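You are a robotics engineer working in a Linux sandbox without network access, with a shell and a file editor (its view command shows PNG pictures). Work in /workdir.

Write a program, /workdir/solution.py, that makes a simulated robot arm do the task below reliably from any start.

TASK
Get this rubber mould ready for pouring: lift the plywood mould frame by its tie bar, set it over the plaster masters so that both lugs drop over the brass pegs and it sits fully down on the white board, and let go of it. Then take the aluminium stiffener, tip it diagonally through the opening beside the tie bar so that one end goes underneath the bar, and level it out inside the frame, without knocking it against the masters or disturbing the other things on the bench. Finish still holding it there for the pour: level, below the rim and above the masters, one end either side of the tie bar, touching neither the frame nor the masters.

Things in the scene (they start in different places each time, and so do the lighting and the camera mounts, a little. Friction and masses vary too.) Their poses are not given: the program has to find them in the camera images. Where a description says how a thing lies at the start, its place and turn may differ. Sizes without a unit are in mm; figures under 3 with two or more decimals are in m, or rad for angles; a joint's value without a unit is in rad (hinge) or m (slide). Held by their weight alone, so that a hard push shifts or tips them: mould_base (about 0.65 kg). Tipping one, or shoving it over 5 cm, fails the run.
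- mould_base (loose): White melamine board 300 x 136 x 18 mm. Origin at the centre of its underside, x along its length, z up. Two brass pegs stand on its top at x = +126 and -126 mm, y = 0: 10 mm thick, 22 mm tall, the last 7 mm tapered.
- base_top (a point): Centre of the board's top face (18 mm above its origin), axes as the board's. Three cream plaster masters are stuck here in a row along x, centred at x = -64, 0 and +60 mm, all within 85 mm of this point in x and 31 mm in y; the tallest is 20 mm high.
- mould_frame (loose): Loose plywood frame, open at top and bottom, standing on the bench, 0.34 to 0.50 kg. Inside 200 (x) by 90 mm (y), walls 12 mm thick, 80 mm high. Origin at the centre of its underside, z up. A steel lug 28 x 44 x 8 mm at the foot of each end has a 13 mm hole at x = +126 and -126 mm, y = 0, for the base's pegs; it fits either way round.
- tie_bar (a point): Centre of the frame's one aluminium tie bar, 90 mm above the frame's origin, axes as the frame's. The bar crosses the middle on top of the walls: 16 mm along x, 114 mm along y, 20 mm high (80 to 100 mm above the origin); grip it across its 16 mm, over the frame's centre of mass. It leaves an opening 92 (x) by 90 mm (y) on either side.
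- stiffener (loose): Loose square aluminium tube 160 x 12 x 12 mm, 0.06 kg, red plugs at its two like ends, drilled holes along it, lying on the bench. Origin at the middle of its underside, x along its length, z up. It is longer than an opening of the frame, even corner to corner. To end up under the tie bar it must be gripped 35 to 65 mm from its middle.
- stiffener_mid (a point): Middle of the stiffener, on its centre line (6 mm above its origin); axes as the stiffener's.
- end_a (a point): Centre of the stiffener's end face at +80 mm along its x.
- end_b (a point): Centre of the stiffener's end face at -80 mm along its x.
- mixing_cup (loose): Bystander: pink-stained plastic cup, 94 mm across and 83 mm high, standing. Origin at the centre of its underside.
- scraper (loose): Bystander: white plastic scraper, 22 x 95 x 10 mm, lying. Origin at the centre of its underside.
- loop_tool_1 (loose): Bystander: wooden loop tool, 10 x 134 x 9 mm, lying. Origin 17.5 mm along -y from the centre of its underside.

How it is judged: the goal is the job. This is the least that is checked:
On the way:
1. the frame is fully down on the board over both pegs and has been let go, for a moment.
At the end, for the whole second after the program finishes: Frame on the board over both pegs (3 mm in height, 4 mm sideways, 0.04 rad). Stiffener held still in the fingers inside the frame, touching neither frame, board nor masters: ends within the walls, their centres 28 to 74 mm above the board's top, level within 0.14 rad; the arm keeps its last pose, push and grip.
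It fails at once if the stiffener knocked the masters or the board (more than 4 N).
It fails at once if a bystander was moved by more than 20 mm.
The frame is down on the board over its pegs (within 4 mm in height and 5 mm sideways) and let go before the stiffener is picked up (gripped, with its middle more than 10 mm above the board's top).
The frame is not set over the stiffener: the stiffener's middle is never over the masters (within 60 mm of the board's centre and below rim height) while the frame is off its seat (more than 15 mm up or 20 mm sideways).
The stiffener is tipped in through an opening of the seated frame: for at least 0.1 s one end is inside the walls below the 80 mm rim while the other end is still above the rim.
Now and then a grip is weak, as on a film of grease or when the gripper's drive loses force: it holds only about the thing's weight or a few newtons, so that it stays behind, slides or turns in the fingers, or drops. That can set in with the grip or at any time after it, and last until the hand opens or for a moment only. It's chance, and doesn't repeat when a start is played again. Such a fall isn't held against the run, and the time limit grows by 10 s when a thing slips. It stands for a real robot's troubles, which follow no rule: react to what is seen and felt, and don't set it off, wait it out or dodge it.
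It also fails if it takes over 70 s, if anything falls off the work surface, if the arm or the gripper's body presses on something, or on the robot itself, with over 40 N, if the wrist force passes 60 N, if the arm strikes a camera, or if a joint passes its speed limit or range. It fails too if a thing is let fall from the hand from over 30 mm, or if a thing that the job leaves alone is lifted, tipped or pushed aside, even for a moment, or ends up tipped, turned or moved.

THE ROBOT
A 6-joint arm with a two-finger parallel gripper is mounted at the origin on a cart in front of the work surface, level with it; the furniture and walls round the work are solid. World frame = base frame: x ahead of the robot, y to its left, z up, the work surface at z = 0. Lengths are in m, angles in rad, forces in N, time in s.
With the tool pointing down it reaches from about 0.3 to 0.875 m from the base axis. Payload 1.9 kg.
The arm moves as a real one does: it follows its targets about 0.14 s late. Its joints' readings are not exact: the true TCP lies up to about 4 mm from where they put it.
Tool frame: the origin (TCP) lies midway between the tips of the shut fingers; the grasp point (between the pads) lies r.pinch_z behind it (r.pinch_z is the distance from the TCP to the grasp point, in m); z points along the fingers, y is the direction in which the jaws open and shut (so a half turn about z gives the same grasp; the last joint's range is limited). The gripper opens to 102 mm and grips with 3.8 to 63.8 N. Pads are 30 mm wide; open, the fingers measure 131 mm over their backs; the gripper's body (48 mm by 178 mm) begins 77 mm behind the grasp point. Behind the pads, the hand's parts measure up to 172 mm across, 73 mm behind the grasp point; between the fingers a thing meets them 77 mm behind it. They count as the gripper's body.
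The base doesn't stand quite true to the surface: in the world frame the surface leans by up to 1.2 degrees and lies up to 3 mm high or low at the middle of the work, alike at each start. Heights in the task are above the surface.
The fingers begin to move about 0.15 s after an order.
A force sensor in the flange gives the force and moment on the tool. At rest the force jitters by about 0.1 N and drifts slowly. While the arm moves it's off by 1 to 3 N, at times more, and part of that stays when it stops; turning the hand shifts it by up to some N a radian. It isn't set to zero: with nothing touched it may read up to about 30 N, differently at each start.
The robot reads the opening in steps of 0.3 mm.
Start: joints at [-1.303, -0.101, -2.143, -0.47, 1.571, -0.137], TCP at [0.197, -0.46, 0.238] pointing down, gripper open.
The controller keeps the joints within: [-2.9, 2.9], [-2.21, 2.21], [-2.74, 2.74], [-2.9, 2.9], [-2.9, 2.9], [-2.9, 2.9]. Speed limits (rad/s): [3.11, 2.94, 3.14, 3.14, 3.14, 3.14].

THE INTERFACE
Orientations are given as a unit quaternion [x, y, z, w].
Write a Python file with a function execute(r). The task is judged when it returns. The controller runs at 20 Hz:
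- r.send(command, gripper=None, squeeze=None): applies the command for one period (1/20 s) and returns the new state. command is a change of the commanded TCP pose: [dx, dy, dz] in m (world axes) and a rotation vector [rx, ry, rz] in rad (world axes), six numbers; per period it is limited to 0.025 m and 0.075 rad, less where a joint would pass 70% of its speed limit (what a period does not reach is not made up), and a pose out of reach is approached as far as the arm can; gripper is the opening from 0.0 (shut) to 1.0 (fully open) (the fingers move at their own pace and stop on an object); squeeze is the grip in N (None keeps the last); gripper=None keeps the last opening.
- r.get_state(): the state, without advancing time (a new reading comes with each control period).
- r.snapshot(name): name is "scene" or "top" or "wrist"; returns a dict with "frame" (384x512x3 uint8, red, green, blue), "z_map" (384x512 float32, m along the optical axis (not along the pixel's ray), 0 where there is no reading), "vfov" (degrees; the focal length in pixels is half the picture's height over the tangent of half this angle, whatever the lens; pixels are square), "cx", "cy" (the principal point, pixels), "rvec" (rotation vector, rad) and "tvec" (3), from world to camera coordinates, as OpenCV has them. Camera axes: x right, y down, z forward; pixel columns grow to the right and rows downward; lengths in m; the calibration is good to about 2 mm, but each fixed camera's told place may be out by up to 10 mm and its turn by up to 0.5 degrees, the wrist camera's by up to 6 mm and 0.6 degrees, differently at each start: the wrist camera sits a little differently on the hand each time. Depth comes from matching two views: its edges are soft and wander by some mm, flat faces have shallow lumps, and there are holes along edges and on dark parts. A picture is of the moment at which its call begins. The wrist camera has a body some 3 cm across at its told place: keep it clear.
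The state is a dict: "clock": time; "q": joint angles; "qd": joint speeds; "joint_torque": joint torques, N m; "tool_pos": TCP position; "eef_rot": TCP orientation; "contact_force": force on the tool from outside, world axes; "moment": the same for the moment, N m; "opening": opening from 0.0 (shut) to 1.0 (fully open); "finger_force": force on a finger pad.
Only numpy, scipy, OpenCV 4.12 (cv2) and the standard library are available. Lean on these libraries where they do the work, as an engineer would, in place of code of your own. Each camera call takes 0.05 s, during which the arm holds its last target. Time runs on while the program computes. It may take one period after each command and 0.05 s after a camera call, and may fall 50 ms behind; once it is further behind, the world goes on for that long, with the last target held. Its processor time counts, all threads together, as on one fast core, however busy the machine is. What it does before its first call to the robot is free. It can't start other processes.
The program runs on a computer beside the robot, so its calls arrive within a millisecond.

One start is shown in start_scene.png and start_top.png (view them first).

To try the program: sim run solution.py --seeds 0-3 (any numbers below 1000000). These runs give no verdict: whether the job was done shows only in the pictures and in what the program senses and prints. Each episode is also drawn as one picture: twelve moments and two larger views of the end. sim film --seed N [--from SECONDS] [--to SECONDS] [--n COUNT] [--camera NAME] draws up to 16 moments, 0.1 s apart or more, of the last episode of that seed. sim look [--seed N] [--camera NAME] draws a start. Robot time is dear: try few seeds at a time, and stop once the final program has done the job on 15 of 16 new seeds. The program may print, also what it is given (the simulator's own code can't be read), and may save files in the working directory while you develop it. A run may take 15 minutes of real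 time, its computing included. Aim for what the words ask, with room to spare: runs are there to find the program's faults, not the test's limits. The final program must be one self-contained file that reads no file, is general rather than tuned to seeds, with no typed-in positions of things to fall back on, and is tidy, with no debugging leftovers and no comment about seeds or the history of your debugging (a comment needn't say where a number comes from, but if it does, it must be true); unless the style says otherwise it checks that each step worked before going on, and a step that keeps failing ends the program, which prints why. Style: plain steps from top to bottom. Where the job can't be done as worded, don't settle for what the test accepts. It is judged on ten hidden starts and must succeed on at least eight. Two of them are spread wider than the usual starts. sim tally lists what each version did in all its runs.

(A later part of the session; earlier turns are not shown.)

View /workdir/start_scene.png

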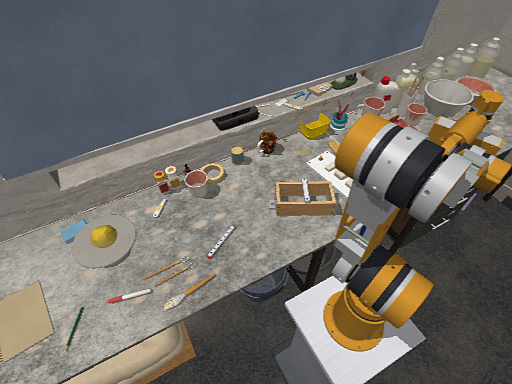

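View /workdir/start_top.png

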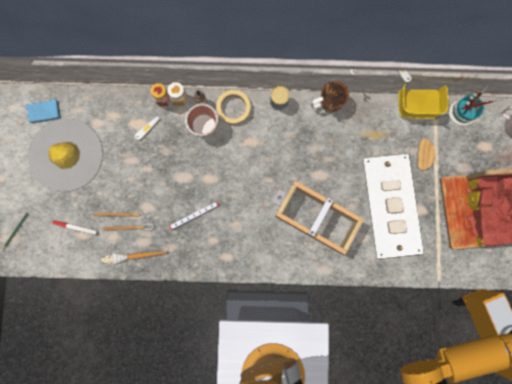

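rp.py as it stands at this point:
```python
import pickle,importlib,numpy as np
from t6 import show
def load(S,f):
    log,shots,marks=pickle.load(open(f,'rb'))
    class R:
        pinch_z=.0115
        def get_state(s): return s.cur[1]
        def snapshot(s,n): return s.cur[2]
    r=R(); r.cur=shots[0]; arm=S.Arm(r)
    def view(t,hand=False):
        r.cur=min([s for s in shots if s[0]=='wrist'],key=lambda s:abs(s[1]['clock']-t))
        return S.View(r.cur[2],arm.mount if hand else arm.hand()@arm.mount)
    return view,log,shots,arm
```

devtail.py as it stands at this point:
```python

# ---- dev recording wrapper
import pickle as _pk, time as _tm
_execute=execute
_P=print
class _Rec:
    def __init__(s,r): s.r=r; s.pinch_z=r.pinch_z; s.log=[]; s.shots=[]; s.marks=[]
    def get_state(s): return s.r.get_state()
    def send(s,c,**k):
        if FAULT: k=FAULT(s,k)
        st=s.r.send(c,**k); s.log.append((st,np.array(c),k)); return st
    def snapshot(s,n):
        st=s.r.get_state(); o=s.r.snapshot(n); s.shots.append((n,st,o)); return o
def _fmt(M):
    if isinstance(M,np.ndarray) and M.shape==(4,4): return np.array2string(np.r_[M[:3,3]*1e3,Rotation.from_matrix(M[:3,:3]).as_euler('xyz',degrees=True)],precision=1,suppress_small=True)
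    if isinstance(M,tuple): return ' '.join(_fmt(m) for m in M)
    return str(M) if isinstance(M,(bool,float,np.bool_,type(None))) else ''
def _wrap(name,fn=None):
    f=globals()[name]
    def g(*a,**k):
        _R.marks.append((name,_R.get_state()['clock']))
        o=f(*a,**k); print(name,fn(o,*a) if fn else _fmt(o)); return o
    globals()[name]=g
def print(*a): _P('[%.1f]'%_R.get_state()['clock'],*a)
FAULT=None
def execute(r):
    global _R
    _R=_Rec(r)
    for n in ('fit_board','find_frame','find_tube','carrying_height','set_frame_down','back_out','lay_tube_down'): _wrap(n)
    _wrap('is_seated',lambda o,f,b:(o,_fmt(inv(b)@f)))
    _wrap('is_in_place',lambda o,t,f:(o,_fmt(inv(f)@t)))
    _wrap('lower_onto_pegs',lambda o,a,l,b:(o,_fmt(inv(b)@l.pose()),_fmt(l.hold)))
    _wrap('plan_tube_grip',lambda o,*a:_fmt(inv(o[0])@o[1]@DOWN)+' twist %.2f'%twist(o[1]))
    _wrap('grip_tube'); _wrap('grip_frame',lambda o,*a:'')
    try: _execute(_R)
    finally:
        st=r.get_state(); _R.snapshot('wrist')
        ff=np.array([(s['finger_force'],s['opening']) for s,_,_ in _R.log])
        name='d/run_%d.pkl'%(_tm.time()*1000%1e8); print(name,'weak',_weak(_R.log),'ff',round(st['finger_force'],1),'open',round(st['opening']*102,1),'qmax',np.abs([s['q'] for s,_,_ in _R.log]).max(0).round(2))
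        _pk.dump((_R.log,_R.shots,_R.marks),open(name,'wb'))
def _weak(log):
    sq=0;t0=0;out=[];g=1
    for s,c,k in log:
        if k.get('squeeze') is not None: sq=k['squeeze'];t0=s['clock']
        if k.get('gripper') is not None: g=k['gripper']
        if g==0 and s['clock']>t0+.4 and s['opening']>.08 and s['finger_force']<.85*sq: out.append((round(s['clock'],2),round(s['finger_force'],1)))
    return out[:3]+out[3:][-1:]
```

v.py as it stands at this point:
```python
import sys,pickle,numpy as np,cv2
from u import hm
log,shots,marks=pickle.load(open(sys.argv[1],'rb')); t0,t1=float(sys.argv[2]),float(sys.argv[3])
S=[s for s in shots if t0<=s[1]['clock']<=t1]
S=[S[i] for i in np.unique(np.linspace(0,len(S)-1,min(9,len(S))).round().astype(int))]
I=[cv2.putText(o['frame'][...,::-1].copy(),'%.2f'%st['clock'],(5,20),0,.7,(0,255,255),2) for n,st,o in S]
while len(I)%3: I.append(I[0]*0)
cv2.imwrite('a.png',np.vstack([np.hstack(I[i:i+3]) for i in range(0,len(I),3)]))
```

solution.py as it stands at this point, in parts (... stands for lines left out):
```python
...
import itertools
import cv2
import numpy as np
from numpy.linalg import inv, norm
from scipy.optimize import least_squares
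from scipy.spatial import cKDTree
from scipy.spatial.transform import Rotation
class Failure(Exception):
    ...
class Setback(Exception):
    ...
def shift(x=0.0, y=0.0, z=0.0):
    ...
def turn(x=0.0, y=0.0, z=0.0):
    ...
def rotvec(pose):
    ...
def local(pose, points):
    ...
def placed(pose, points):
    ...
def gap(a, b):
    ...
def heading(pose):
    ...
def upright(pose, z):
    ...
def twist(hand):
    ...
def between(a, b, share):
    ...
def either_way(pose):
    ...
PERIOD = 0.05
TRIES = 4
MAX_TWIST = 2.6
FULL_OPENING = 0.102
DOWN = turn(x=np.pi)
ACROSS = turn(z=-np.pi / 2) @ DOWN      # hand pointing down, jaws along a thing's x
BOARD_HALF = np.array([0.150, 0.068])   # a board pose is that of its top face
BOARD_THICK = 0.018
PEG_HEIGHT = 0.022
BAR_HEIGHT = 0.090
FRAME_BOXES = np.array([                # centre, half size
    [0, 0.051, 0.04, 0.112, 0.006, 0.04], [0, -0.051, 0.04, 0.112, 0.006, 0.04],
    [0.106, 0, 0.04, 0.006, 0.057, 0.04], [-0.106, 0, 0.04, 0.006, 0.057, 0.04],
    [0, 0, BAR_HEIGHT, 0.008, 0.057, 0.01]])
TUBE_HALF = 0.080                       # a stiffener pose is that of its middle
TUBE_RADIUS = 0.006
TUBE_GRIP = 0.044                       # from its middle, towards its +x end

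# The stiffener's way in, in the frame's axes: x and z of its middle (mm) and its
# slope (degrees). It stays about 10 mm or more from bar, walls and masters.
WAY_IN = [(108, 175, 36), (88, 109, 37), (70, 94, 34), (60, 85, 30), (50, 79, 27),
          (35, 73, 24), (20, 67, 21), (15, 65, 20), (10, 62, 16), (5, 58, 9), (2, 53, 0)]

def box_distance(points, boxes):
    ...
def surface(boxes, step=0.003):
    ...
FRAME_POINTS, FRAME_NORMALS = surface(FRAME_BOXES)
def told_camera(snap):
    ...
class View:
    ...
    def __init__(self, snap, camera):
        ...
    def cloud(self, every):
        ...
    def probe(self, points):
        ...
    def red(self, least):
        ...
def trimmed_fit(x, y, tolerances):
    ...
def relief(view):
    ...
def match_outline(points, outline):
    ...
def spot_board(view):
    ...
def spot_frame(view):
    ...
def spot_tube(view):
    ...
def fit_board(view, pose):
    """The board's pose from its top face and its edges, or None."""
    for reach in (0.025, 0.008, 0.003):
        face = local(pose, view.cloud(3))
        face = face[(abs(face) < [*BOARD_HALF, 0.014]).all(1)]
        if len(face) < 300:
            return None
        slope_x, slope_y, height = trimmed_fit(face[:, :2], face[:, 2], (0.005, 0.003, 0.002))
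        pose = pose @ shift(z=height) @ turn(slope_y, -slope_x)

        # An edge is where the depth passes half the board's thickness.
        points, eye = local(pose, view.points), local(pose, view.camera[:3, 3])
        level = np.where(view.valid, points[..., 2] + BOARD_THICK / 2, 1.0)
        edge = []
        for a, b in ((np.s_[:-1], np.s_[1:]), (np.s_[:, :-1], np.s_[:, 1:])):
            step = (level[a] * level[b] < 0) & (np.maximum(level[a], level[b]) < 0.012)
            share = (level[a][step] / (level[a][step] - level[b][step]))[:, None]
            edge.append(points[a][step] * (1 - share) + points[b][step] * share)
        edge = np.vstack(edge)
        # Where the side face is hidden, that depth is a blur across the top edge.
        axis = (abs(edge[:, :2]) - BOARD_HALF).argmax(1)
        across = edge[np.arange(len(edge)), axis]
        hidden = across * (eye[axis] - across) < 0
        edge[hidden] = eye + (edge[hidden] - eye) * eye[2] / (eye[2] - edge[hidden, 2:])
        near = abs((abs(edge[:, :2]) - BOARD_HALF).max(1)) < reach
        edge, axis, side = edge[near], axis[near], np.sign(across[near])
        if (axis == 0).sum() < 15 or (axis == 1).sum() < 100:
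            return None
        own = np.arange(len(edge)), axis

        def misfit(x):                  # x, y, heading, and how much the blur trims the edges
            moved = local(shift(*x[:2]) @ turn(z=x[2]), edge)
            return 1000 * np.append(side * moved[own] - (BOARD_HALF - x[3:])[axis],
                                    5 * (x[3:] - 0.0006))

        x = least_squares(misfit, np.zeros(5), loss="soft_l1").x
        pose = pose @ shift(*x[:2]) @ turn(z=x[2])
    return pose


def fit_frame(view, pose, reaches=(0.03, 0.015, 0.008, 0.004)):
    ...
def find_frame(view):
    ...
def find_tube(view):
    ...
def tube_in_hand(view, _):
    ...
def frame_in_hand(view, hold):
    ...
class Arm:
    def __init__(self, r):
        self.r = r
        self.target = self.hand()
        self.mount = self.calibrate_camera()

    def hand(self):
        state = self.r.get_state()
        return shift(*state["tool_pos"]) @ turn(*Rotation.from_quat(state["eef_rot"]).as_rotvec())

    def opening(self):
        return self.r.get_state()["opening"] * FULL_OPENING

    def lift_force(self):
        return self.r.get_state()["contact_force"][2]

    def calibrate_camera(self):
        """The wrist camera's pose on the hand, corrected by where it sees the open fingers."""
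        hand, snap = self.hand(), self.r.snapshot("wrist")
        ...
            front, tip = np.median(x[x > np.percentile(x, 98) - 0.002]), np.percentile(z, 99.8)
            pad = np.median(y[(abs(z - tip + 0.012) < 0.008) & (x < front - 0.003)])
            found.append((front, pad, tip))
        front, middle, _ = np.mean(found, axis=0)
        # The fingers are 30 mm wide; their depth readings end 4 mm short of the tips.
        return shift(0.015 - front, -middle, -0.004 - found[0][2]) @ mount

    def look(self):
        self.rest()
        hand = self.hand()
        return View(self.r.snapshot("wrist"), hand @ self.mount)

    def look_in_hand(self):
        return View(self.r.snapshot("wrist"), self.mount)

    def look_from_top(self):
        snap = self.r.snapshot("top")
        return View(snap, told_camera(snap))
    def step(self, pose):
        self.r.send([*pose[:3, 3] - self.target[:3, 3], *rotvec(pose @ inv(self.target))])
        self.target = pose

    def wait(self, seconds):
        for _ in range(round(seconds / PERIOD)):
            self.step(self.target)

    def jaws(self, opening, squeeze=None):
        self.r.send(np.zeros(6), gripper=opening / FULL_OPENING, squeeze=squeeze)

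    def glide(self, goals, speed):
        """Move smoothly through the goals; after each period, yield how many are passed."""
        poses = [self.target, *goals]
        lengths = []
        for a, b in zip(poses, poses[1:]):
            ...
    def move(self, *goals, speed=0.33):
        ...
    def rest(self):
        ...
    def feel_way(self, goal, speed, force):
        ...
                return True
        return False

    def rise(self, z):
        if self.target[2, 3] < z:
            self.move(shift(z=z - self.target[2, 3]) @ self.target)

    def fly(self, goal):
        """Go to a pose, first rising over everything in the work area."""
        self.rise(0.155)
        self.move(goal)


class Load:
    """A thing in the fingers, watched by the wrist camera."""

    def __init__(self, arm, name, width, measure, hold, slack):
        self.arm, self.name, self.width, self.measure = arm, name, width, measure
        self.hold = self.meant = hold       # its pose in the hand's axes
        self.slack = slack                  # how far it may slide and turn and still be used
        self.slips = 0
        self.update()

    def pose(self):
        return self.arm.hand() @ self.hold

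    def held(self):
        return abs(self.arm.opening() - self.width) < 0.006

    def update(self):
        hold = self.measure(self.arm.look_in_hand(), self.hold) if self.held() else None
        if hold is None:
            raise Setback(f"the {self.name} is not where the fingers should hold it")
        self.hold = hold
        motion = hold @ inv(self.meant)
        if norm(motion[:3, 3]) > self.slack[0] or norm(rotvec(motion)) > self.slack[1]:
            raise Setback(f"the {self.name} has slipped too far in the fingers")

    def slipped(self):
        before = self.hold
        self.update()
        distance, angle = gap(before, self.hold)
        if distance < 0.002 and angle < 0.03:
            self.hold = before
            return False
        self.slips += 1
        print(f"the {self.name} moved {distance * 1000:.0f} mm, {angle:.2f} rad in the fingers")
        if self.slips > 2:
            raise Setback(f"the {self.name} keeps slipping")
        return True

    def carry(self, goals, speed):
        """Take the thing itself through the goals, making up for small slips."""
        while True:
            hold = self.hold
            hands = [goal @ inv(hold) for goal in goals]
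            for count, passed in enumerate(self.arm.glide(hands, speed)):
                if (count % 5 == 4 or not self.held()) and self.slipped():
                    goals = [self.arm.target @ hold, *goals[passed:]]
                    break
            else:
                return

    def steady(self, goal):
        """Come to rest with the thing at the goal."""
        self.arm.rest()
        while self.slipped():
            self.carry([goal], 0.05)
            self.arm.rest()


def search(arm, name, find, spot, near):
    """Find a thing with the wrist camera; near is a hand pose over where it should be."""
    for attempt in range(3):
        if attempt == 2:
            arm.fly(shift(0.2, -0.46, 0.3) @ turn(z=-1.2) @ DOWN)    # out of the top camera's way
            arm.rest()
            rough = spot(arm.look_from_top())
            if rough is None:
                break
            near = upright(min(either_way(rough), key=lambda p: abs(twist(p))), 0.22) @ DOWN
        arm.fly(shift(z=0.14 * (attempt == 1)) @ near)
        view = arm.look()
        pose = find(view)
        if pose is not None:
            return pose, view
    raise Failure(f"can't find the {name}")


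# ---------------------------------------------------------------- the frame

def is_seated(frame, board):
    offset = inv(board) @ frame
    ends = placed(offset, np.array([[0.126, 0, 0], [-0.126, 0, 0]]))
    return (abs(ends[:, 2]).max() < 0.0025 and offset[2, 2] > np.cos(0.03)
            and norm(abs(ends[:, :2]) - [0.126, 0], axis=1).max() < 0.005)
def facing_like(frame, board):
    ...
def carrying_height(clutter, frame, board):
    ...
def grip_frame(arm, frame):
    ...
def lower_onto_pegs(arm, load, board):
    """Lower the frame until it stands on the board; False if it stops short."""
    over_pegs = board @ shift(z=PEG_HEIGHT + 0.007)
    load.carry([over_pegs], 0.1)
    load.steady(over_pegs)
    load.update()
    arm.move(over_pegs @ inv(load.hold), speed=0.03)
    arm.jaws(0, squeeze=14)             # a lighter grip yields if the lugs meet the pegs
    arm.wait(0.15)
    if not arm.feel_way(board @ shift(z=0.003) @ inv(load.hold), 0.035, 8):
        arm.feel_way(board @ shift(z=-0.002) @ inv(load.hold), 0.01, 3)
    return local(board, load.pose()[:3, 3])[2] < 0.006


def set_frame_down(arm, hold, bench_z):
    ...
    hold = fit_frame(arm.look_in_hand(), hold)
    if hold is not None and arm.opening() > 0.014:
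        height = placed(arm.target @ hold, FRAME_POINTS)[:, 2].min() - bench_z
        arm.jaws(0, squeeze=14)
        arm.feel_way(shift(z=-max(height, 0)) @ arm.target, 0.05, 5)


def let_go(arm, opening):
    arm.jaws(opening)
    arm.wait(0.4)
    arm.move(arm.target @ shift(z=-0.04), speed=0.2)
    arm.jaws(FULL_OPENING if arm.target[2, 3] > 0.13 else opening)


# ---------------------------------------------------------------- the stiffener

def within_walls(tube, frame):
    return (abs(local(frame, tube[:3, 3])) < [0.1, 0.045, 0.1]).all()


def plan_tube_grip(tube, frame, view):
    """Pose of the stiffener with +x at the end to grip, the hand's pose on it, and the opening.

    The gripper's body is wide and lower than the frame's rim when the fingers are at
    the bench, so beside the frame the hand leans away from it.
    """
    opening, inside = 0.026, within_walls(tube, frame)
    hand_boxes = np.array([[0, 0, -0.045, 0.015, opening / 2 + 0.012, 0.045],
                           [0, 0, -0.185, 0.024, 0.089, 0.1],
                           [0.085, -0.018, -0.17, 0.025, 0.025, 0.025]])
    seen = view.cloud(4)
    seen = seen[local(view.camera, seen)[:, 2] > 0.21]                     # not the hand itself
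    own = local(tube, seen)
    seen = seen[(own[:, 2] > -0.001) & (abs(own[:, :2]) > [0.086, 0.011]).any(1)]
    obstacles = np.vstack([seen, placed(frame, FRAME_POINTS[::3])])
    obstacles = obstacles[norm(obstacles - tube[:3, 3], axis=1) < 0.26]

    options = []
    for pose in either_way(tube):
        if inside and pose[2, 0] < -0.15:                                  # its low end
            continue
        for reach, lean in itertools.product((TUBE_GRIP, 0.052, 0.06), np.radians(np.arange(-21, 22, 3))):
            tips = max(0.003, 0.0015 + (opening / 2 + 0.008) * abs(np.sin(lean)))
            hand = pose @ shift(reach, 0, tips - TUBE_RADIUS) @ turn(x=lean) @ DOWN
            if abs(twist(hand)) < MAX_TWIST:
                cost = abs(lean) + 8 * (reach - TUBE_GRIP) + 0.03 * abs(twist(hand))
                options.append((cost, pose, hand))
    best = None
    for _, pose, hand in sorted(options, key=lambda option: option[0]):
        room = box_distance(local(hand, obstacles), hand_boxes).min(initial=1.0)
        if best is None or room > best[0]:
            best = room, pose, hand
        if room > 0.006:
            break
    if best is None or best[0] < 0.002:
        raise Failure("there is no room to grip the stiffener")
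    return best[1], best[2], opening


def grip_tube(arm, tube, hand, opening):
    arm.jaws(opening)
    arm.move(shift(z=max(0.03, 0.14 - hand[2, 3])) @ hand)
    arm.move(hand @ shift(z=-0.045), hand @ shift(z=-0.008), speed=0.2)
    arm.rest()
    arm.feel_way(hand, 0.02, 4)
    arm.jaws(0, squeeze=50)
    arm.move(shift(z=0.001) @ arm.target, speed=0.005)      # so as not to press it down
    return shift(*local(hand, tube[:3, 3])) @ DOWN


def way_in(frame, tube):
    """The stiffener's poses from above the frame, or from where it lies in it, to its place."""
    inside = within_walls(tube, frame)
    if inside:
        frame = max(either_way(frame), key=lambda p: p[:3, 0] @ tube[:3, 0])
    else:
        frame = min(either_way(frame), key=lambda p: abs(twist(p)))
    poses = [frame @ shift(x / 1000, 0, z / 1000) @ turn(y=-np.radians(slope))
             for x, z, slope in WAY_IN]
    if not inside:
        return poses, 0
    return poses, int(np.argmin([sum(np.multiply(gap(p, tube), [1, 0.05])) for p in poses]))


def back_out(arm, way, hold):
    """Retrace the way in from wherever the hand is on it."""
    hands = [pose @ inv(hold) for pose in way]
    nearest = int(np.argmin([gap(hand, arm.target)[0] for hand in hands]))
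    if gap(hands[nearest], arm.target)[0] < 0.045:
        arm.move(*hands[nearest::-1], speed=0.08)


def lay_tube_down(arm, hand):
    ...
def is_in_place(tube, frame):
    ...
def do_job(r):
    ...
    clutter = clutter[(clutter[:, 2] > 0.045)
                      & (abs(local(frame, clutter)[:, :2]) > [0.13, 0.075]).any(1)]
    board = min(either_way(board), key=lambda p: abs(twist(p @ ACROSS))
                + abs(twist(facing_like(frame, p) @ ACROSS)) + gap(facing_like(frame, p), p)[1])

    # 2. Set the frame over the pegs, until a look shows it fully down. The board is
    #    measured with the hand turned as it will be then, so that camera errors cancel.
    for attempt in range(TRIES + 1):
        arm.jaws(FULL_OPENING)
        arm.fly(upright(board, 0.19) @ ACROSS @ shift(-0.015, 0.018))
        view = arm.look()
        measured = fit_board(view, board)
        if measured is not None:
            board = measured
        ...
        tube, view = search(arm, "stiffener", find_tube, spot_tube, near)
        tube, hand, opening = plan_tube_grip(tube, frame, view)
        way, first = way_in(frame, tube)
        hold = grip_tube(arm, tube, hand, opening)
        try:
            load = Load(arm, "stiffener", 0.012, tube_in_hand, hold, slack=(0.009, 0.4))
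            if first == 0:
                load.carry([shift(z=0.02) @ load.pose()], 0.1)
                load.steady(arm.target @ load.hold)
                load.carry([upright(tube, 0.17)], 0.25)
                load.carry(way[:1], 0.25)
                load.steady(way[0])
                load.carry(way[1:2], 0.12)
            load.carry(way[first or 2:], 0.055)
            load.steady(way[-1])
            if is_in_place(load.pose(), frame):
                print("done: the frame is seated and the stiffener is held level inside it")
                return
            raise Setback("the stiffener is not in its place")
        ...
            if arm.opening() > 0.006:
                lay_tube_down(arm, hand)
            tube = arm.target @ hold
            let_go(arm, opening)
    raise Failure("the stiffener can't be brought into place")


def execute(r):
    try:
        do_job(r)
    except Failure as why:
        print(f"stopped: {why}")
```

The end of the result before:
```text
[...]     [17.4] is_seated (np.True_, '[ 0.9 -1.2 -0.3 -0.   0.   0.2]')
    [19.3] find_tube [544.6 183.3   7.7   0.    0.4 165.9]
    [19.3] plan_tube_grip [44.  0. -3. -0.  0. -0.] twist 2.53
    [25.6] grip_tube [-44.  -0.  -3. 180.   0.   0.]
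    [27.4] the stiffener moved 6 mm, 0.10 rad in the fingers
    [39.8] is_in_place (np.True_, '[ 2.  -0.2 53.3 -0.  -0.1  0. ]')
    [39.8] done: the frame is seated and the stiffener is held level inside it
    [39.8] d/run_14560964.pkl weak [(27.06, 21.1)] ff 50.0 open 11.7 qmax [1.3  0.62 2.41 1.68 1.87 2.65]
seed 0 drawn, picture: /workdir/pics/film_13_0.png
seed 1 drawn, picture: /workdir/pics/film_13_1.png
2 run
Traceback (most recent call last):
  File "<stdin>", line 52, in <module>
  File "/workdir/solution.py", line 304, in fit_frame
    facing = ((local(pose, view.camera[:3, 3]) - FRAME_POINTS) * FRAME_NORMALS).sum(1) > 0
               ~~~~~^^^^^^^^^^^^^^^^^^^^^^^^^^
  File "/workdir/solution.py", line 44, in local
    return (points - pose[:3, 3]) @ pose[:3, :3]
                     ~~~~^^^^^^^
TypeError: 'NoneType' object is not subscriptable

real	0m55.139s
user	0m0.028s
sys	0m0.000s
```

```bash
cd /workdir; ls -la d | tail -4; wc -l solution.py; rm d/run_1455*.pkl d/run_1456*.pkl; python3 - <<'E'
s=open('solution.py').read()
open('dbg.py','w').write(s.replace("        if (axis == 0).sum() < 15","        print(reach,len(face),(axis==0).sum(),(axis==1).sum(),pose[:3,3]*1e3,slope_x,slope_y, np.percentile(edge[axis==1,1],[0,10,50,90,100])*1e3)\n        if (axis == 0).sum() < 15").replace("        pose = pose @ shift(*x[:2]) @","        print(x*1e3)\n        pose = pose @ shift(*x[:2]) @"))
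import dbg as S
from rp import *
view,*_=load(S,'d/run_14431161.pkl')
b=S.shift(.4479,-.2467,.0231)@S.turn(z=np.radians(169.3))
v=view(16.9);print(show(S.fit_board(v,b)))
E
```

View /workdir/pics/film_13_1.png

```text
-rw-r--r-- 1 agent agent  4130352 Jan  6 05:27 start_1799213262941.pkl
-rw-r--r-- 1 agent agent  4130352 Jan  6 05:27 start_1799213263015.pkl
-rw-r--r-- 1 agent agent  4130352 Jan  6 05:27 start_1799213266994.pkl
-rw-r--r-- 1 agent agent  4130352 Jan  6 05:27 start_1799213267014.pkl
838 solution.py
0.025 2607 421 450 [ 447.9  -246.7    23.12] -0.0005721839116680858 0.013138556618595698 [-68.35 -68.11 -67.64 -67.04  92.85]
[ 0.    6.01  1.2   0.81 -5.65]
0.008 2377 389 452 [ 446.78 -252.6    23.21] 0.00013909795703191758 -0.0017666130364948456 [-74.45 -74.1  -73.63 -73.07  75.51]
[ 0.05 -0.36 -0.28  0.85 -5.24]
Traceback (most recent call last):
  File "<stdin>", line 7, in <module>
  File "/workdir/dbg.py", line 288, in fit_board
    print(reach,len(face),(axis==0).sum(),(axis==1).sum(),pose[:3,3]*1e3,slope_x,slope_y, np.percentile(edge[axis==1,1],[0,10,50,90,100])*1e3)
                                                                                          ~~~~~~~~~~~~~^^^^^^^^^^^^^^^^^^^^^^^^^^^^^^^^^^
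IndexError: index -1 is out of bounds for axis 0 with size 0
```

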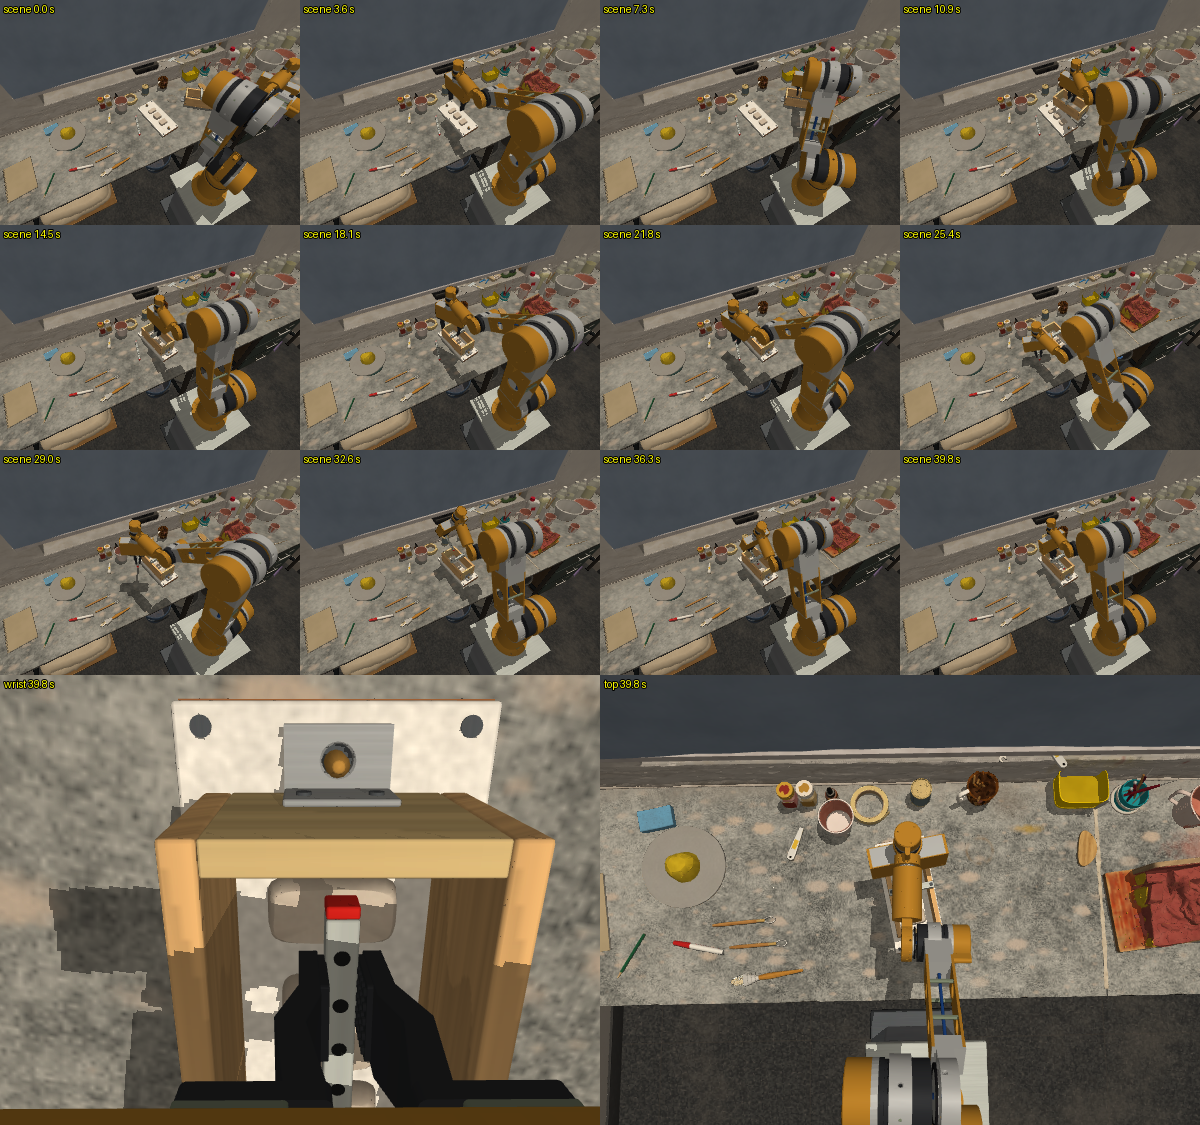

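```bash
cd /workdir; cat > ed.py <<'E'
s=open('solution.py').read()
def rep(a,b):
    global s
    assert s.count(a)==1,(s.count(a),a)
    s=s.replace(a,b)
def between_(a,b,new):
    global s
    i=s.index(a); j=s.index(b,i); s=s[:i]+new+s[j:]
def save(): open('solution.py','w').write(s)
E
python3 - <<'E'
exec(open('ed.py').read())
between_("        def misfit(x):","        pose = pose @ shift(*x[:2])",'''        def misfit(x):                  # in mm; the blur trims about 0.7 mm off each edge
            moved = local(shift(*x[:2]) @ turn(z=x[2]), edge)
            return 1000 * (side * moved[own] - BOARD_HALF[axis]) + 0.7

        x = least_squares(misfit, np.zeros(3), loss="soft_l1").x
''')
rep("0.03 * abs(twist(hand))","0.08 * abs(twist(hand))")
rep('''        self.target = self.hand()
        self.mount''','''        self.target = self.hand()
        self.squeeze = 0
        self.mount''')
rep('''    def jaws(self, opening, squeeze=None):
''','''    def jaws(self, opening, squeeze=None):
        self.squeeze = squeeze or self.squeeze
''')
rep('''    def lift_force(self):''','''    def grip_is_weak(self):
        return self.r.get_state()["finger_force"] < 0.7 * self.squeeze

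    def lift_force(self):''')
between_("    def update(self):","def search(",'''    def update(self):
        hold = self.measure(self.arm.look_in_hand(), self.hold) if self.held() else None
        if hold is None:
            raise Setback(f"the {self.name} is not where the fingers should hold it")
        self.hold = hold
        motion = hold @ inv(self.meant)
        if norm(motion[:3, 3]) > self.slack[0] or norm(rotvec(motion)) > self.slack[1]:
            raise Setback(f"the {self.name} has slipped too far in the fingers")

    def slipped(self):
        """Whether it has moved in the fingers. If so, the arm stops and it is measured anew."""
        before = self.hold
        self.update()
        distance, angle = gap(before, self.hold)
        if distance < 0.002 and angle < 0.03:
            self.hold = before
            return False
        self.update()
        self.slips += 1
        distance, angle = gap(before, self.hold)
        print(f"the {self.name} moved {distance * 1000:.0f} mm, {angle:.2f} rad in the fingers")
        if self.slips > 2 or self.arm.grip_is_weak():
            raise Setback(f"the grip on the {self.name} doesn't hold")
        return True

    def carry(self, goals, speed):
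        """Take the thing itself through the goals, making up for small slips."""
        while True:
            hold = self.hold
            hands = [goal @ inv(hold) for goal in goals]
            for count, passed in enumerate(self.arm.glide(hands, speed)):
                if (count % 6 == 5 or self.arm.grip_is_weak()) and self.slipped():
                    goals = [self.arm.target @ hold, *goals[passed:]]
                    break
            else:
                return

    def steady(self, goal):
        """Come to rest with the thing at the goal."""
        self.arm.rest()
        while self.slipped():
            self.carry([goal], 0.05)
            self.arm.rest()


''')
rep('''                load.carry([shift(z=0.02) @ load.pose()], 0.1)
                load.steady(arm.target @ load.hold)
                load.carry([upright(tube, 0.17)], 0.25)
                load.carry(way[:1], 0.25)
                load.steady(way[0])
                load.carry(way[1:2], 0.12)
            load.carry(way[first or 2:], 0.055)''','''                load.carry([shift(z=0.02) @ load.pose()], 0.1)
                load.carry([upright(tube, 0.17)], 0.25)
                load.carry(way[:1], 0.3)
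                load.steady(way[0])
                load.carry(way[1:2], 0.15)
            load.carry(way[first or 2:], 0.075)''')
rep('''    hands = [pose @ inv(hold) for pose in way]
''','''    seen = tube_in_hand(arm.look_in_hand(), hold)
    if seen is not None and gap(seen, hold)[1] < 0.6:
        hold = seen
    hands = [pose @ inv(hold) for pose in way]
''')
save()
t=open('devtail.py').read()
t=t.replace("        _pk.dump((_R.log,_R.shots,_R.marks),open(name,'wb'))","""        _pk.dump((_R.log,[],_R.marks),open(name,'wb'))
        if _ODD:
            for i in range(0,len(_R.shots),25): _pk.dump(_R.shots[i:i+25],open(name+'.%03d'%i,'wb'))""")
t=t.replace("def print(*a): _P(","_ODD=[]\ndef print(*a):\n    if len(a)==1 and not a[0].startswith('done'): _ODD.append(1)\n    _P(")
open('devtail.py','w').write(t)
for f,v in (('v.py','sys.argv[1]'),('rp.py','f')):
    t=open(f).read()
    t=t.replace("open(%s,'rb'))"%v,"open(%s,'rb')); import glob; shots+=sum([pickle.load(open(g,'rb')) for g in sorted(glob.glob(%s+'.*'))],[])"%(v,v)); open(f,'w').write(t)
import solution as S
from rp import *
view,*_=load(S,'d/run_14431161.pkl')
b=S.shift(.4479,-.2467,.0231)@S.turn(z=np.radians(169.3))
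for t in (4,16.9): print(show(S.fit_board(view(t),b)))
E
df -h . | tail -1; cat solution.py devtail.py > dev.py; time sim run dev.py --seeds 1-4
```

```text
[ 447.88 -246.72   23.08    0.69   -0.01  169.27]
[ 447.88 -246.35   23.11    0.75    0.03  169.34]
/dev/vda        252G  2.0G   80G   3% /
seed 1: ran (37.98 s, 0.43 s of it while the program computed)
  peaks (forces smoothed over 0.04 s; joint_speed as a share of its limit): {'wrist_N': 4.66, 'joint_speed': 0.41}
  printed:
    [3.6] fit_board [545.   31.8  20.9  -0.4  -0.4  10.6]
    [6.0] find_frame [ 537.6 -332.6    5.4   -0.4    0.2   52.1]
    [6.0] carrying_height 0.06488962593001094
    [7.9] grip_frame 
    [14.8] lower_onto_pegs (np.True_, '[ 0.5 -0.3 -0.3 -0.1 -0.1  0. ]', '[  -0.7   -0.3   77.5 -180.     0.1  -90.2]')
    [17.2] fit_board [545.   31.6  21.   -0.3  -0.4  10.5]
    [17.2] is_seated (np.True_, '[ 0.6 -0.  -0.2 -0.1  0.1  0.1]')
    [19.2] find_tube [544.6 183.2   7.7   0.    0.4 166. ]
    [19.2] plan_tube_grip [44.  0. -3. -0.  0. -0.] twist 2.53
    [25.5] grip_tube [-44.   0.  -3. 180.   0.   0.]
    [36.6] is_in_place (np.True_, '[ 1.9 -0.2 53.3 -0.  -0.1 -0. ]')
    [36.6] done: the frame is seated and the stiffener is held level inside it
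    [36.7] d/run_14694905.pkl weak [] ff 50.0 open 11.7 qmax [1.3  0.71 2.41 1.88 1.96 2.66]
seed 2: ran (34.31 s, 0.36 s of it while the program computed)
  peaks (forces smoothed over 0.04 s; joint_speed as a share of its limit): {'wrist_N': 6.67, 'joint_speed': 0.33}
  printed:
    [2.9] fit_board [ 551.9 -215.9   22.4   -0.5   -0.1   -9.5]
    [4.9] find_frame [528.8  19.7   2.8  -0.7   0.3  33.4]
    [4.9] carrying_height 0.06636702783478193
    [6.8] grip_frame 
    [12.9] lower_onto_pegs (np.True_, '[ 0.6 -0.4  0.2 -0.1 -0.1  0. ]', '[  -1.1   -0.1   77.4 -179.9   -0.1  -89.8]')
    [15.3] fit_board [ 551.8 -216.3   22.5   -0.3   -0.1   -9.5]
    [15.3] is_seated (np.True_, '[ 0.1 -0.1 -0.  -0.2  0.  -0.1]')
    [19.2] find_tube [ 485.   277.3    6.6   -0.     0.2 -149. ]
    [19.2] plan_tube_grip [44.  0. -3. -0.  0.  0.] twist 0.02
    [22.4] grip_tube [-44.   0.  -3. 180.   0.   0.]
    [33.0] is_in_place (np.True_, '[ 2.  -0.2 53.3 -0.  -0.1  0. ]')
    [33.0] done: the frame is seated and the stiffener is held level inside it
    [33.0] d/run_14700158.pkl weak [] ff 50.0 open 11.7 qmax [1.3  0.75 2.23 1.75 1.76 1.29]
seed 3: ran (32.32 s, 0.37 s of it while the program computed)
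  peaks (forces smoothed over 0.04 s; joint_speed as a share of its limit): {'wrist_N': 6.24, 'joint_speed': 0.34}
  printed:
    [3.7] fit_board [538.3  69.1  20.4  -0.3  -0.6   2. ]
    [5.7] find_frame [ 490.1 -234.7    4.4   -0.5   -0.4    9. ]
    [5.7] carrying_height 0.06438912030350369
    [7.6] grip_frame 
    [13.9] lower_onto_pegs (np.True_, '[ 0.7 -0.2  0.3 -0.1 -0.1 -0. ]', '[  -0.6   -0.6   77.1 -179.9    0.1  -90. ]')
    [16.3] fit_board [538.3  68.5  20.4  -0.2  -0.6   2. ]
    [16.3] is_seated (np.True_, '[ 1.   0.5  0.  -0.2 -0.1  0.1]')
    [19.1] find_tube [ 501.8  227.4    7.1   -0.     0.1 -156.7]
    [19.1] plan_tube_grip [44.  0. -3. -0.  0.  0.] twist -0.02
    [22.3] grip_tube [-44.  -0.  -3. 180.   0.   0.]
    [31.0] is_in_place (np.True_, '[ 2.  -0.2 53.4 -0.  -0.1  0. ]')
    [31.0] done: the frame is seated and the stiffener is held level inside it
    [31.0] d/run_14689539.pkl weak [] ff 49.9 open 11.7 qmax [1.3  0.72 2.42 1.91 1.59 1.56]
seed 4: ran (36.15 s, 0.35 s of it while the program computed)
  peaks (forces smoothed over 0.04 s; joint_speed as a share of its limit): {'wrist_N': 6.62, 'joint_speed': 0.35}
  printed:
    [4.4] fit_board [ 568.6 -216.3   22.3    0.7    0.4  171. ]
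    [6.5] find_frame [536.2  73.4   2.2  -0.1  -0.6 -49.3]
    [6.5] carrying_height 0.06625851494504406
    [8.4] grip_frame 
    [14.8] lower_onto_pegs (np.True_, '[-0.9  0.2  0.6 -0.   0.1  0. ]', '[  -0.2   -0.4   77.  -179.8   -0.   -90.2]')
    [17.2] fit_board [ 568.5 -216.1   22.3    0.9    0.4  171. ]
    [17.2] is_seated (np.True_, '[-0.4  1.   0.  -0.3 -0.   0.2]')
    [20.4] find_tube [ 429.4  313.4    6.1    0.    -0.2 -128.4]
    [20.4] plan_tube_grip [44. -0. -3. -0.  0. -0.] twist 0.25
    [23.7] grip_tube [-44.  -0.  -3. 180.   0.   0.]
    [34.8] is_in_place (np.True_, '[ -2.    0.2  53.3  -0.   -0.1 180. ]')
    [34.8] done: the frame is seated and the stiffener is held level inside it
    [34.9] d/run_14697014.pkl weak [] ff 50.0 open 11.7 qmax [1.3  0.77 2.26 1.73 1.76 1.9 ]
seed 1 drawn, picture: /workdir/pics/film_17_1.png
seed 2 drawn, picture: /workdir/pics/film_17_2.png
seed 3 drawn, picture: /workdir/pics/film_17_3.png
seed 4 drawn, picture: /workdir/pics/film_17_4.png
4 run

real	0m49.466s
user	0m0.025s
sys	0m0.004s
```

```bash
cd /workdir; python3 - <<'E'
exec(open('ed.py').read())
between_("    def fly(self, goal):","class Load:",'''    def look_from(self, pose):
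        """Rise over the work, open the fingers out of the picture, go to the pose and look."""
        self.rise(0.155)
        self.jaws(FULL_OPENING)
        self.move(pose)
        self.rest()
        hand = self.hand()
        return View(self.r.snapshot("wrist"), hand @ self.mount)

    def let_go(self, opening):
        self.jaws(opening)
        self.wait(0.35)
        self.move(self.target @ shift(z=-0.04), speed=0.2)


''')
between_("    def look(self):","    def look_in_hand","")
between_("def let_go(arm, opening):","# ---------------------------------------------------------------- the stiffener","")
rep("        self.slips = 0\n","        self.slips = self.weak_looks = 0\n")
rep('''        before = self.hold
        self.update()
        distance''','''        self.weak_looks = self.weak_looks + 1 if self.arm.grip_is_weak() else 0
        if self.weak_looks > 4:
            raise Setback(f"the grip on the {self.name} is weak")
        before = self.hold
        self.update()
        distance''')
between_("def search(","# ---------------------------------------------------------------- the frame",'''def over(thing, z):
    """A hand pose straight over a thing, with the camera looking along its length."""
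    return upright(min(either_way(thing), key=lambda p: abs(twist(p))), z) @ DOWN


def search(arm, name, find, spot, near):
    """Find a thing from the hand pose near, else from higher up, else by the top camera."""
    def viewpoints():
        yield near
        yield shift(z=0.14) @ near
        arm.look_from(shift(z=0.06) @ arm.home)
        rough = spot(arm.look_from_top())
        if rough is not None:
            yield over(rough, 0.22)

    for viewpoint in viewpoints():
        view = arm.look_from(viewpoint)
        pose = find(view)
        if pose is not None:
            return pose, view
    raise Failure(f"can't find the {name}")


''')
rep("        self.target = self.hand()\n        self.squeeze","        self.target = self.home = self.hand()\n        self.squeeze")
rep('''        arm.feel_way(board @ shift(z=-0.002) @ inv(load.hold), 0.01, 3)
''','''        arm.feel_way(board @ shift(z=-0.002) @ inv(load.hold), 0.01, 3)
    load.update()
''')
rep("< [0.1, 0.045, 0.1]).all()","< [0.1, 0.045, 0.08]).all()")
between_("    options = []","def grip_tube",'''    options = []
    for pose in either_way(tube):
        slope = np.arcsin(pose[2, 0])
        if slope < -0.15:                                                  # its low end
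            continue
        for reach, lean, pitch in itertools.product(
                (TUBE_GRIP, 0.052, 0.06), np.radians(np.arange(-21, 22, 3)), {0, min(slope, 0.35) * (slope > 0.15)}):
            tips = max(0.003, 0.0015 + (opening / 2 + 0.008) * abs(np.sin(lean)))
            place, square = shift(reach, 0, tips - TUBE_RADIUS), turn(y=pitch) @ DOWN
            hand = pose @ place @ turn(x=lean) @ square
            if abs(twist(hand)) < MAX_TWIST:
                cost = abs(lean) + 8 * (reach - TUBE_GRIP) + 0.08 * abs(twist(hand)) + 0.2 * pitch
                options.append((cost, pose, hand, inv(place @ square)))
    best = 0.002, None
    for _, *grip in sorted(options, key=lambda option: option[0]):
        room = box_distance(local(grip[1], obstacles), hand_boxes).min(initial=1.0)
        if room > best[0]:
            best = room, grip
        if room > 0.006:
            break
    if best[1] is None:
        raise Failure("there is no room to grip the stiffener")
    return best[1]


''')
rep("def grip_tube(arm, tube, hand, opening):\n    arm.jaws(opening)","def grip_tube(arm, hand):\n    arm.jaws(TUBE_OPENING)")
rep("    return shift(*local(hand, tube[:3, 3])) @ DOWN\n","")
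rep("    opening, inside = 0.026, within_walls(tube, frame)\n","")
s=s.replace("opening / 2 + 0.012","TUBE_OPENING / 2 + 0.012").replace("(opening / 2 + 0.008)","(TUBE_OPENING / 2 + 0.008)")
rep('''"""Pose of the stiffener with +x at the end to grip, the hand's pose on it, and the opening.''','''"""The stiffener's pose with +x at the end to grip, the hand's pose on it, and the hold.''')
rep("TUBE_GRIP = 0.044 ","TUBE_OPENING = 0.026\nTUBE_GRIP = 0.044 ")
between_("    for attempt in range(TRIES + 1):","def execute",'''    first_place = frame
    for attempt in range(TRIES + 1):
        view = arm.look_from(upright(board, 0.19) @ ACROSS @ shift(-0.015, 0.018))
        measured = fit_board(view, board)
        if measured is not None:
            board = measured
        elif attempt == 0:              # later, a frame lying askew may hide its edges
            raise Failure("the wrist camera doesn't show the board")
        seated = fit_frame(view, board) if attempt else None
        if seated is not None and is_seated(seated, board):
            break
        if attempt == TRIES:
            raise Failure("the frame doesn't go down over the pegs")

        near = upright(facing_like(frame, board), 0.21) @ ACROSS
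        frame = facing_like(search(arm, "frame", find_frame, spot_frame, near)[0], board)
        height = carrying_height(clutter, frame, board)
        hold = grip_frame(arm, frame)
        try:
            load = Load(arm, "frame", 0.016, frame_in_hand, hold, slack=(0.009, 0.25))
            load.carry([shift(z=0.025) @ frame, upright(frame, height)], 0.12)
            load.carry([upright(board, height)], 0.25)
            if not lower_onto_pegs(arm, load, board):
                arm.jaws(0, squeeze=40)
                load.carry([upright(board, height)], 0.12)
                load.carry([upright(facing_like(first_place, board), height)], 0.25)
                raise Setback("the lugs missed the pegs")
        except Setback as why:
            print(f"{why}: setting it down to start again")
            set_frame_down(arm, hold, board[2, 3] - BOARD_THICK)
        frame = arm.target @ hold
        arm.let_go(0.05)
    frame = seated

    # 3. Pick the stiffener up, tip it in under the tie bar and level it.
    near, at_bench = over(tube, 0.16), None
    for _ in range(TRIES):
        tube, view = search(arm, "stiffener", find_tube, spot_tube, near)
        tube, hand, hold = plan_tube_grip(tube, frame, view)
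        if at_bench is None or tube[2, 3] < board[2, 3]:
            at_bench = hand
        way, start = way_in(frame, tube)
        grip_tube(arm, hand)
        try:
            load = Load(arm, "stiffener", 0.012, tube_in_hand, hold, slack=(0.009, 0.4))
            if start is None:
                load.carry([shift(z=0.02) @ load.pose()], 0.1)
                load.carry([upright(tube, 0.17)], 0.25)
                load.carry(way[:1], 0.3)
                load.steady(way[0])
                load.carry(way[1:2], 0.15)
                start = 2
            load.carry(way[start:], 0.075)
            load.steady(way[-1])
            if is_in_place(load.pose(), frame):
                print("done: the frame is seated and the stiffener is held level inside it")
                return
            raise Setback("the stiffener is not in its place")
        except Setback as why:
            print(f"{why}: starting again")
        if arm.opening() > 0.006:
            back_out(arm, way, hold)
        if arm.opening() > 0.006:
            lay_tube_down(arm, at_bench)
        tube = arm.target @ hold
        by_frame = norm((tube - frame)[:2, 3]) < 0.12
        near = over(frame, 0.19) if by_frame else over(tube, 0.16)
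        arm.let_go(TUBE_OPENING)
    raise Failure("the stiffener can't be brought into place")


''')
rep('''    """The stiffener's poses from above the frame, or from where it lies in it, to its place."""''','''    """The stiffener's poses from above the frame to its place, and the nearest if it lies inside."""''')
rep("        return poses, 0\n","        return poses, None\n")
save()
t=open('devtail.py').read()
t=t.replace("_wrap('grip_tube');","_wrap('grip_tube',lambda o,*a:'');")
open('devtail.py','w').write(t)
E
cat > mk.sh <<'E'
# usage: mk.sh out mark delay mode
cat solution.py devtail.py > $1; cat >> $1 <<EOF
_F={'on':0}
def FAULT(s,k):
    t=s.r.get_state()['clock']; m=[x[1] for x in s.marks if x[0]=='$2']
    mode='$4'
    if _F['on']==0 and m and t>m[0]+$3:
        _F['on']=1; _F['t']=t; print('FAULT',mode,s.r.get_state()['tool_pos'].round(3))
        return {'drop':dict(gripper=.25),'weak':dict(gripper=0,squeeze=3.8),'loose':dict(gripper=11.7/102,squeeze=3.8)}[mode]
    if _F['on']==1:
        if mode=='drop' and t>_F['t']+.12: _F['on']=2; return dict(gripper=0)
        if k.get('gripper'): _F['on']=2; return k
        return {}
    return k
EOF
E
sh mk.sh fa.py grip_tube 6.0 loose; sim run fa.py --seeds 2;  sh mk.sh fb.py grip_frame 5.0 drop; sim run fb.py --seeds 3
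```

```text
seed 2: ran (48.26 s, 0.51 s of it while the program computed)
  peaks (forces smoothed over 0.04 s; joint_speed as a share of its limit): {'wrist_N': 6.86, 'joint_speed': 0.33}
  printed:
    [2.9] fit_board [ 551.9 -215.9   22.3   -0.5   -0.1   -9.4]
    [4.9] find_frame [528.7  19.9   2.6  -0.7   0.2  33.4]
    [4.9] carrying_height 0.06634647471510322
    [6.8] grip_frame 
    [13.0] lower_onto_pegs (np.True_, '[ 0.6 -0.5  0.3 -0.1 -0.  -0.1]', '[  -1.     0.2   77.3 -179.9   -0.3  -89.7]')
    [15.3] fit_board [ 551.8 -216.2   22.5   -0.4   -0.1   -9.4]
    [15.3] is_seated (np.True_, '[-0.1 -0.  -0.  -0.  -0.  -0.1]')
    [19.2] find_tube [ 485.1  277.5    6.5   -0.     0.2 -148.7]
    [19.2] plan_tube_grip [44.  0. -3. -0.  0. -0.] twist 0.03
    [22.4] grip_tube 
    [25.2] FAULT loose [0.56  0.183 0.179]
    [25.7] the grip on the stiffener is weak: starting again
    [25.7] back_out None
    [30.1] lay_tube_down None
    [32.9] find_tube [ 485.8  277.5    6.6   -0.     0.2 -148.9]
    [32.9] plan_tube_grip [44. -0. -3. -0.  0. -0.] twist 0.02
    [36.2] grip_tube 
    [46.8] is_in_place (np.True_, '[ 2.  -0.2 53.3 -0.  -0.1 -0. ]')
    [46.8] done: the frame is seated and the stiffener is held level inside it
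    [46.8] d/run_14855391.pkl weak [] ff 50.0 open 11.7 qmax [1.3  0.75 2.23 1.75 1.76 1.29]
seed 2 drawn, picture: /workdir/pics/film_18_2.png
1 run
seed 3: ran (29.22 s, 0.42 s of it while the program computed)
  peaks (forces smoothed over 0.04 s; joint_speed as a share of its limit): {'wrist_N': 6.27, 'joint_speed': 0.34}
  printed:
    [3.7] fit_board [538.2  69.2  20.4  -0.3  -0.6   2. ]
    [5.8] find_frame [ 490.2 -234.7    4.3   -0.6   -0.4    9. ]
    [5.8] carrying_height 0.06440363384168035
    [7.7] grip_frame 
    [10.8] FAULT drop [0.537 0.066 0.142]
    [11.1] the frame has slipped too far in the fingers: setting it down to start again
    [11.3] set_frame_down None
    [13.1] fit_board [538.6  71.6  20.4  -0.2  -0.6   0.3]
    [13.1] is_seated (np.True_, '[-0.3  1.8  0.1 -0.1 -0.   0. ]')
    [15.9] find_tube [ 501.7  227.3    7.1   -0.     0.1 -156.5]
    [15.9] plan_tube_grip [44.  0. -3. -0.  0. -0.] twist -0.01
    [19.2] grip_tube 
    [27.8] is_in_place (np.True_, '[ 2.  -0.2 53.5 -0.  -0.1 -0. ]')
    [27.8] done: the frame is seated and the stiffener is held level inside it
    [27.9] d/run_14883344.pkl weak [(11.01, 0.0), (11.11, 0.0), (11.16, 0.0)] ff 50.0 open 11.7 qmax [1.3  0.71 2.42 1.9  1.59 1.56]
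seed 3 drawn, picture: /workdir/pics/film_19_3.png
1 run
```

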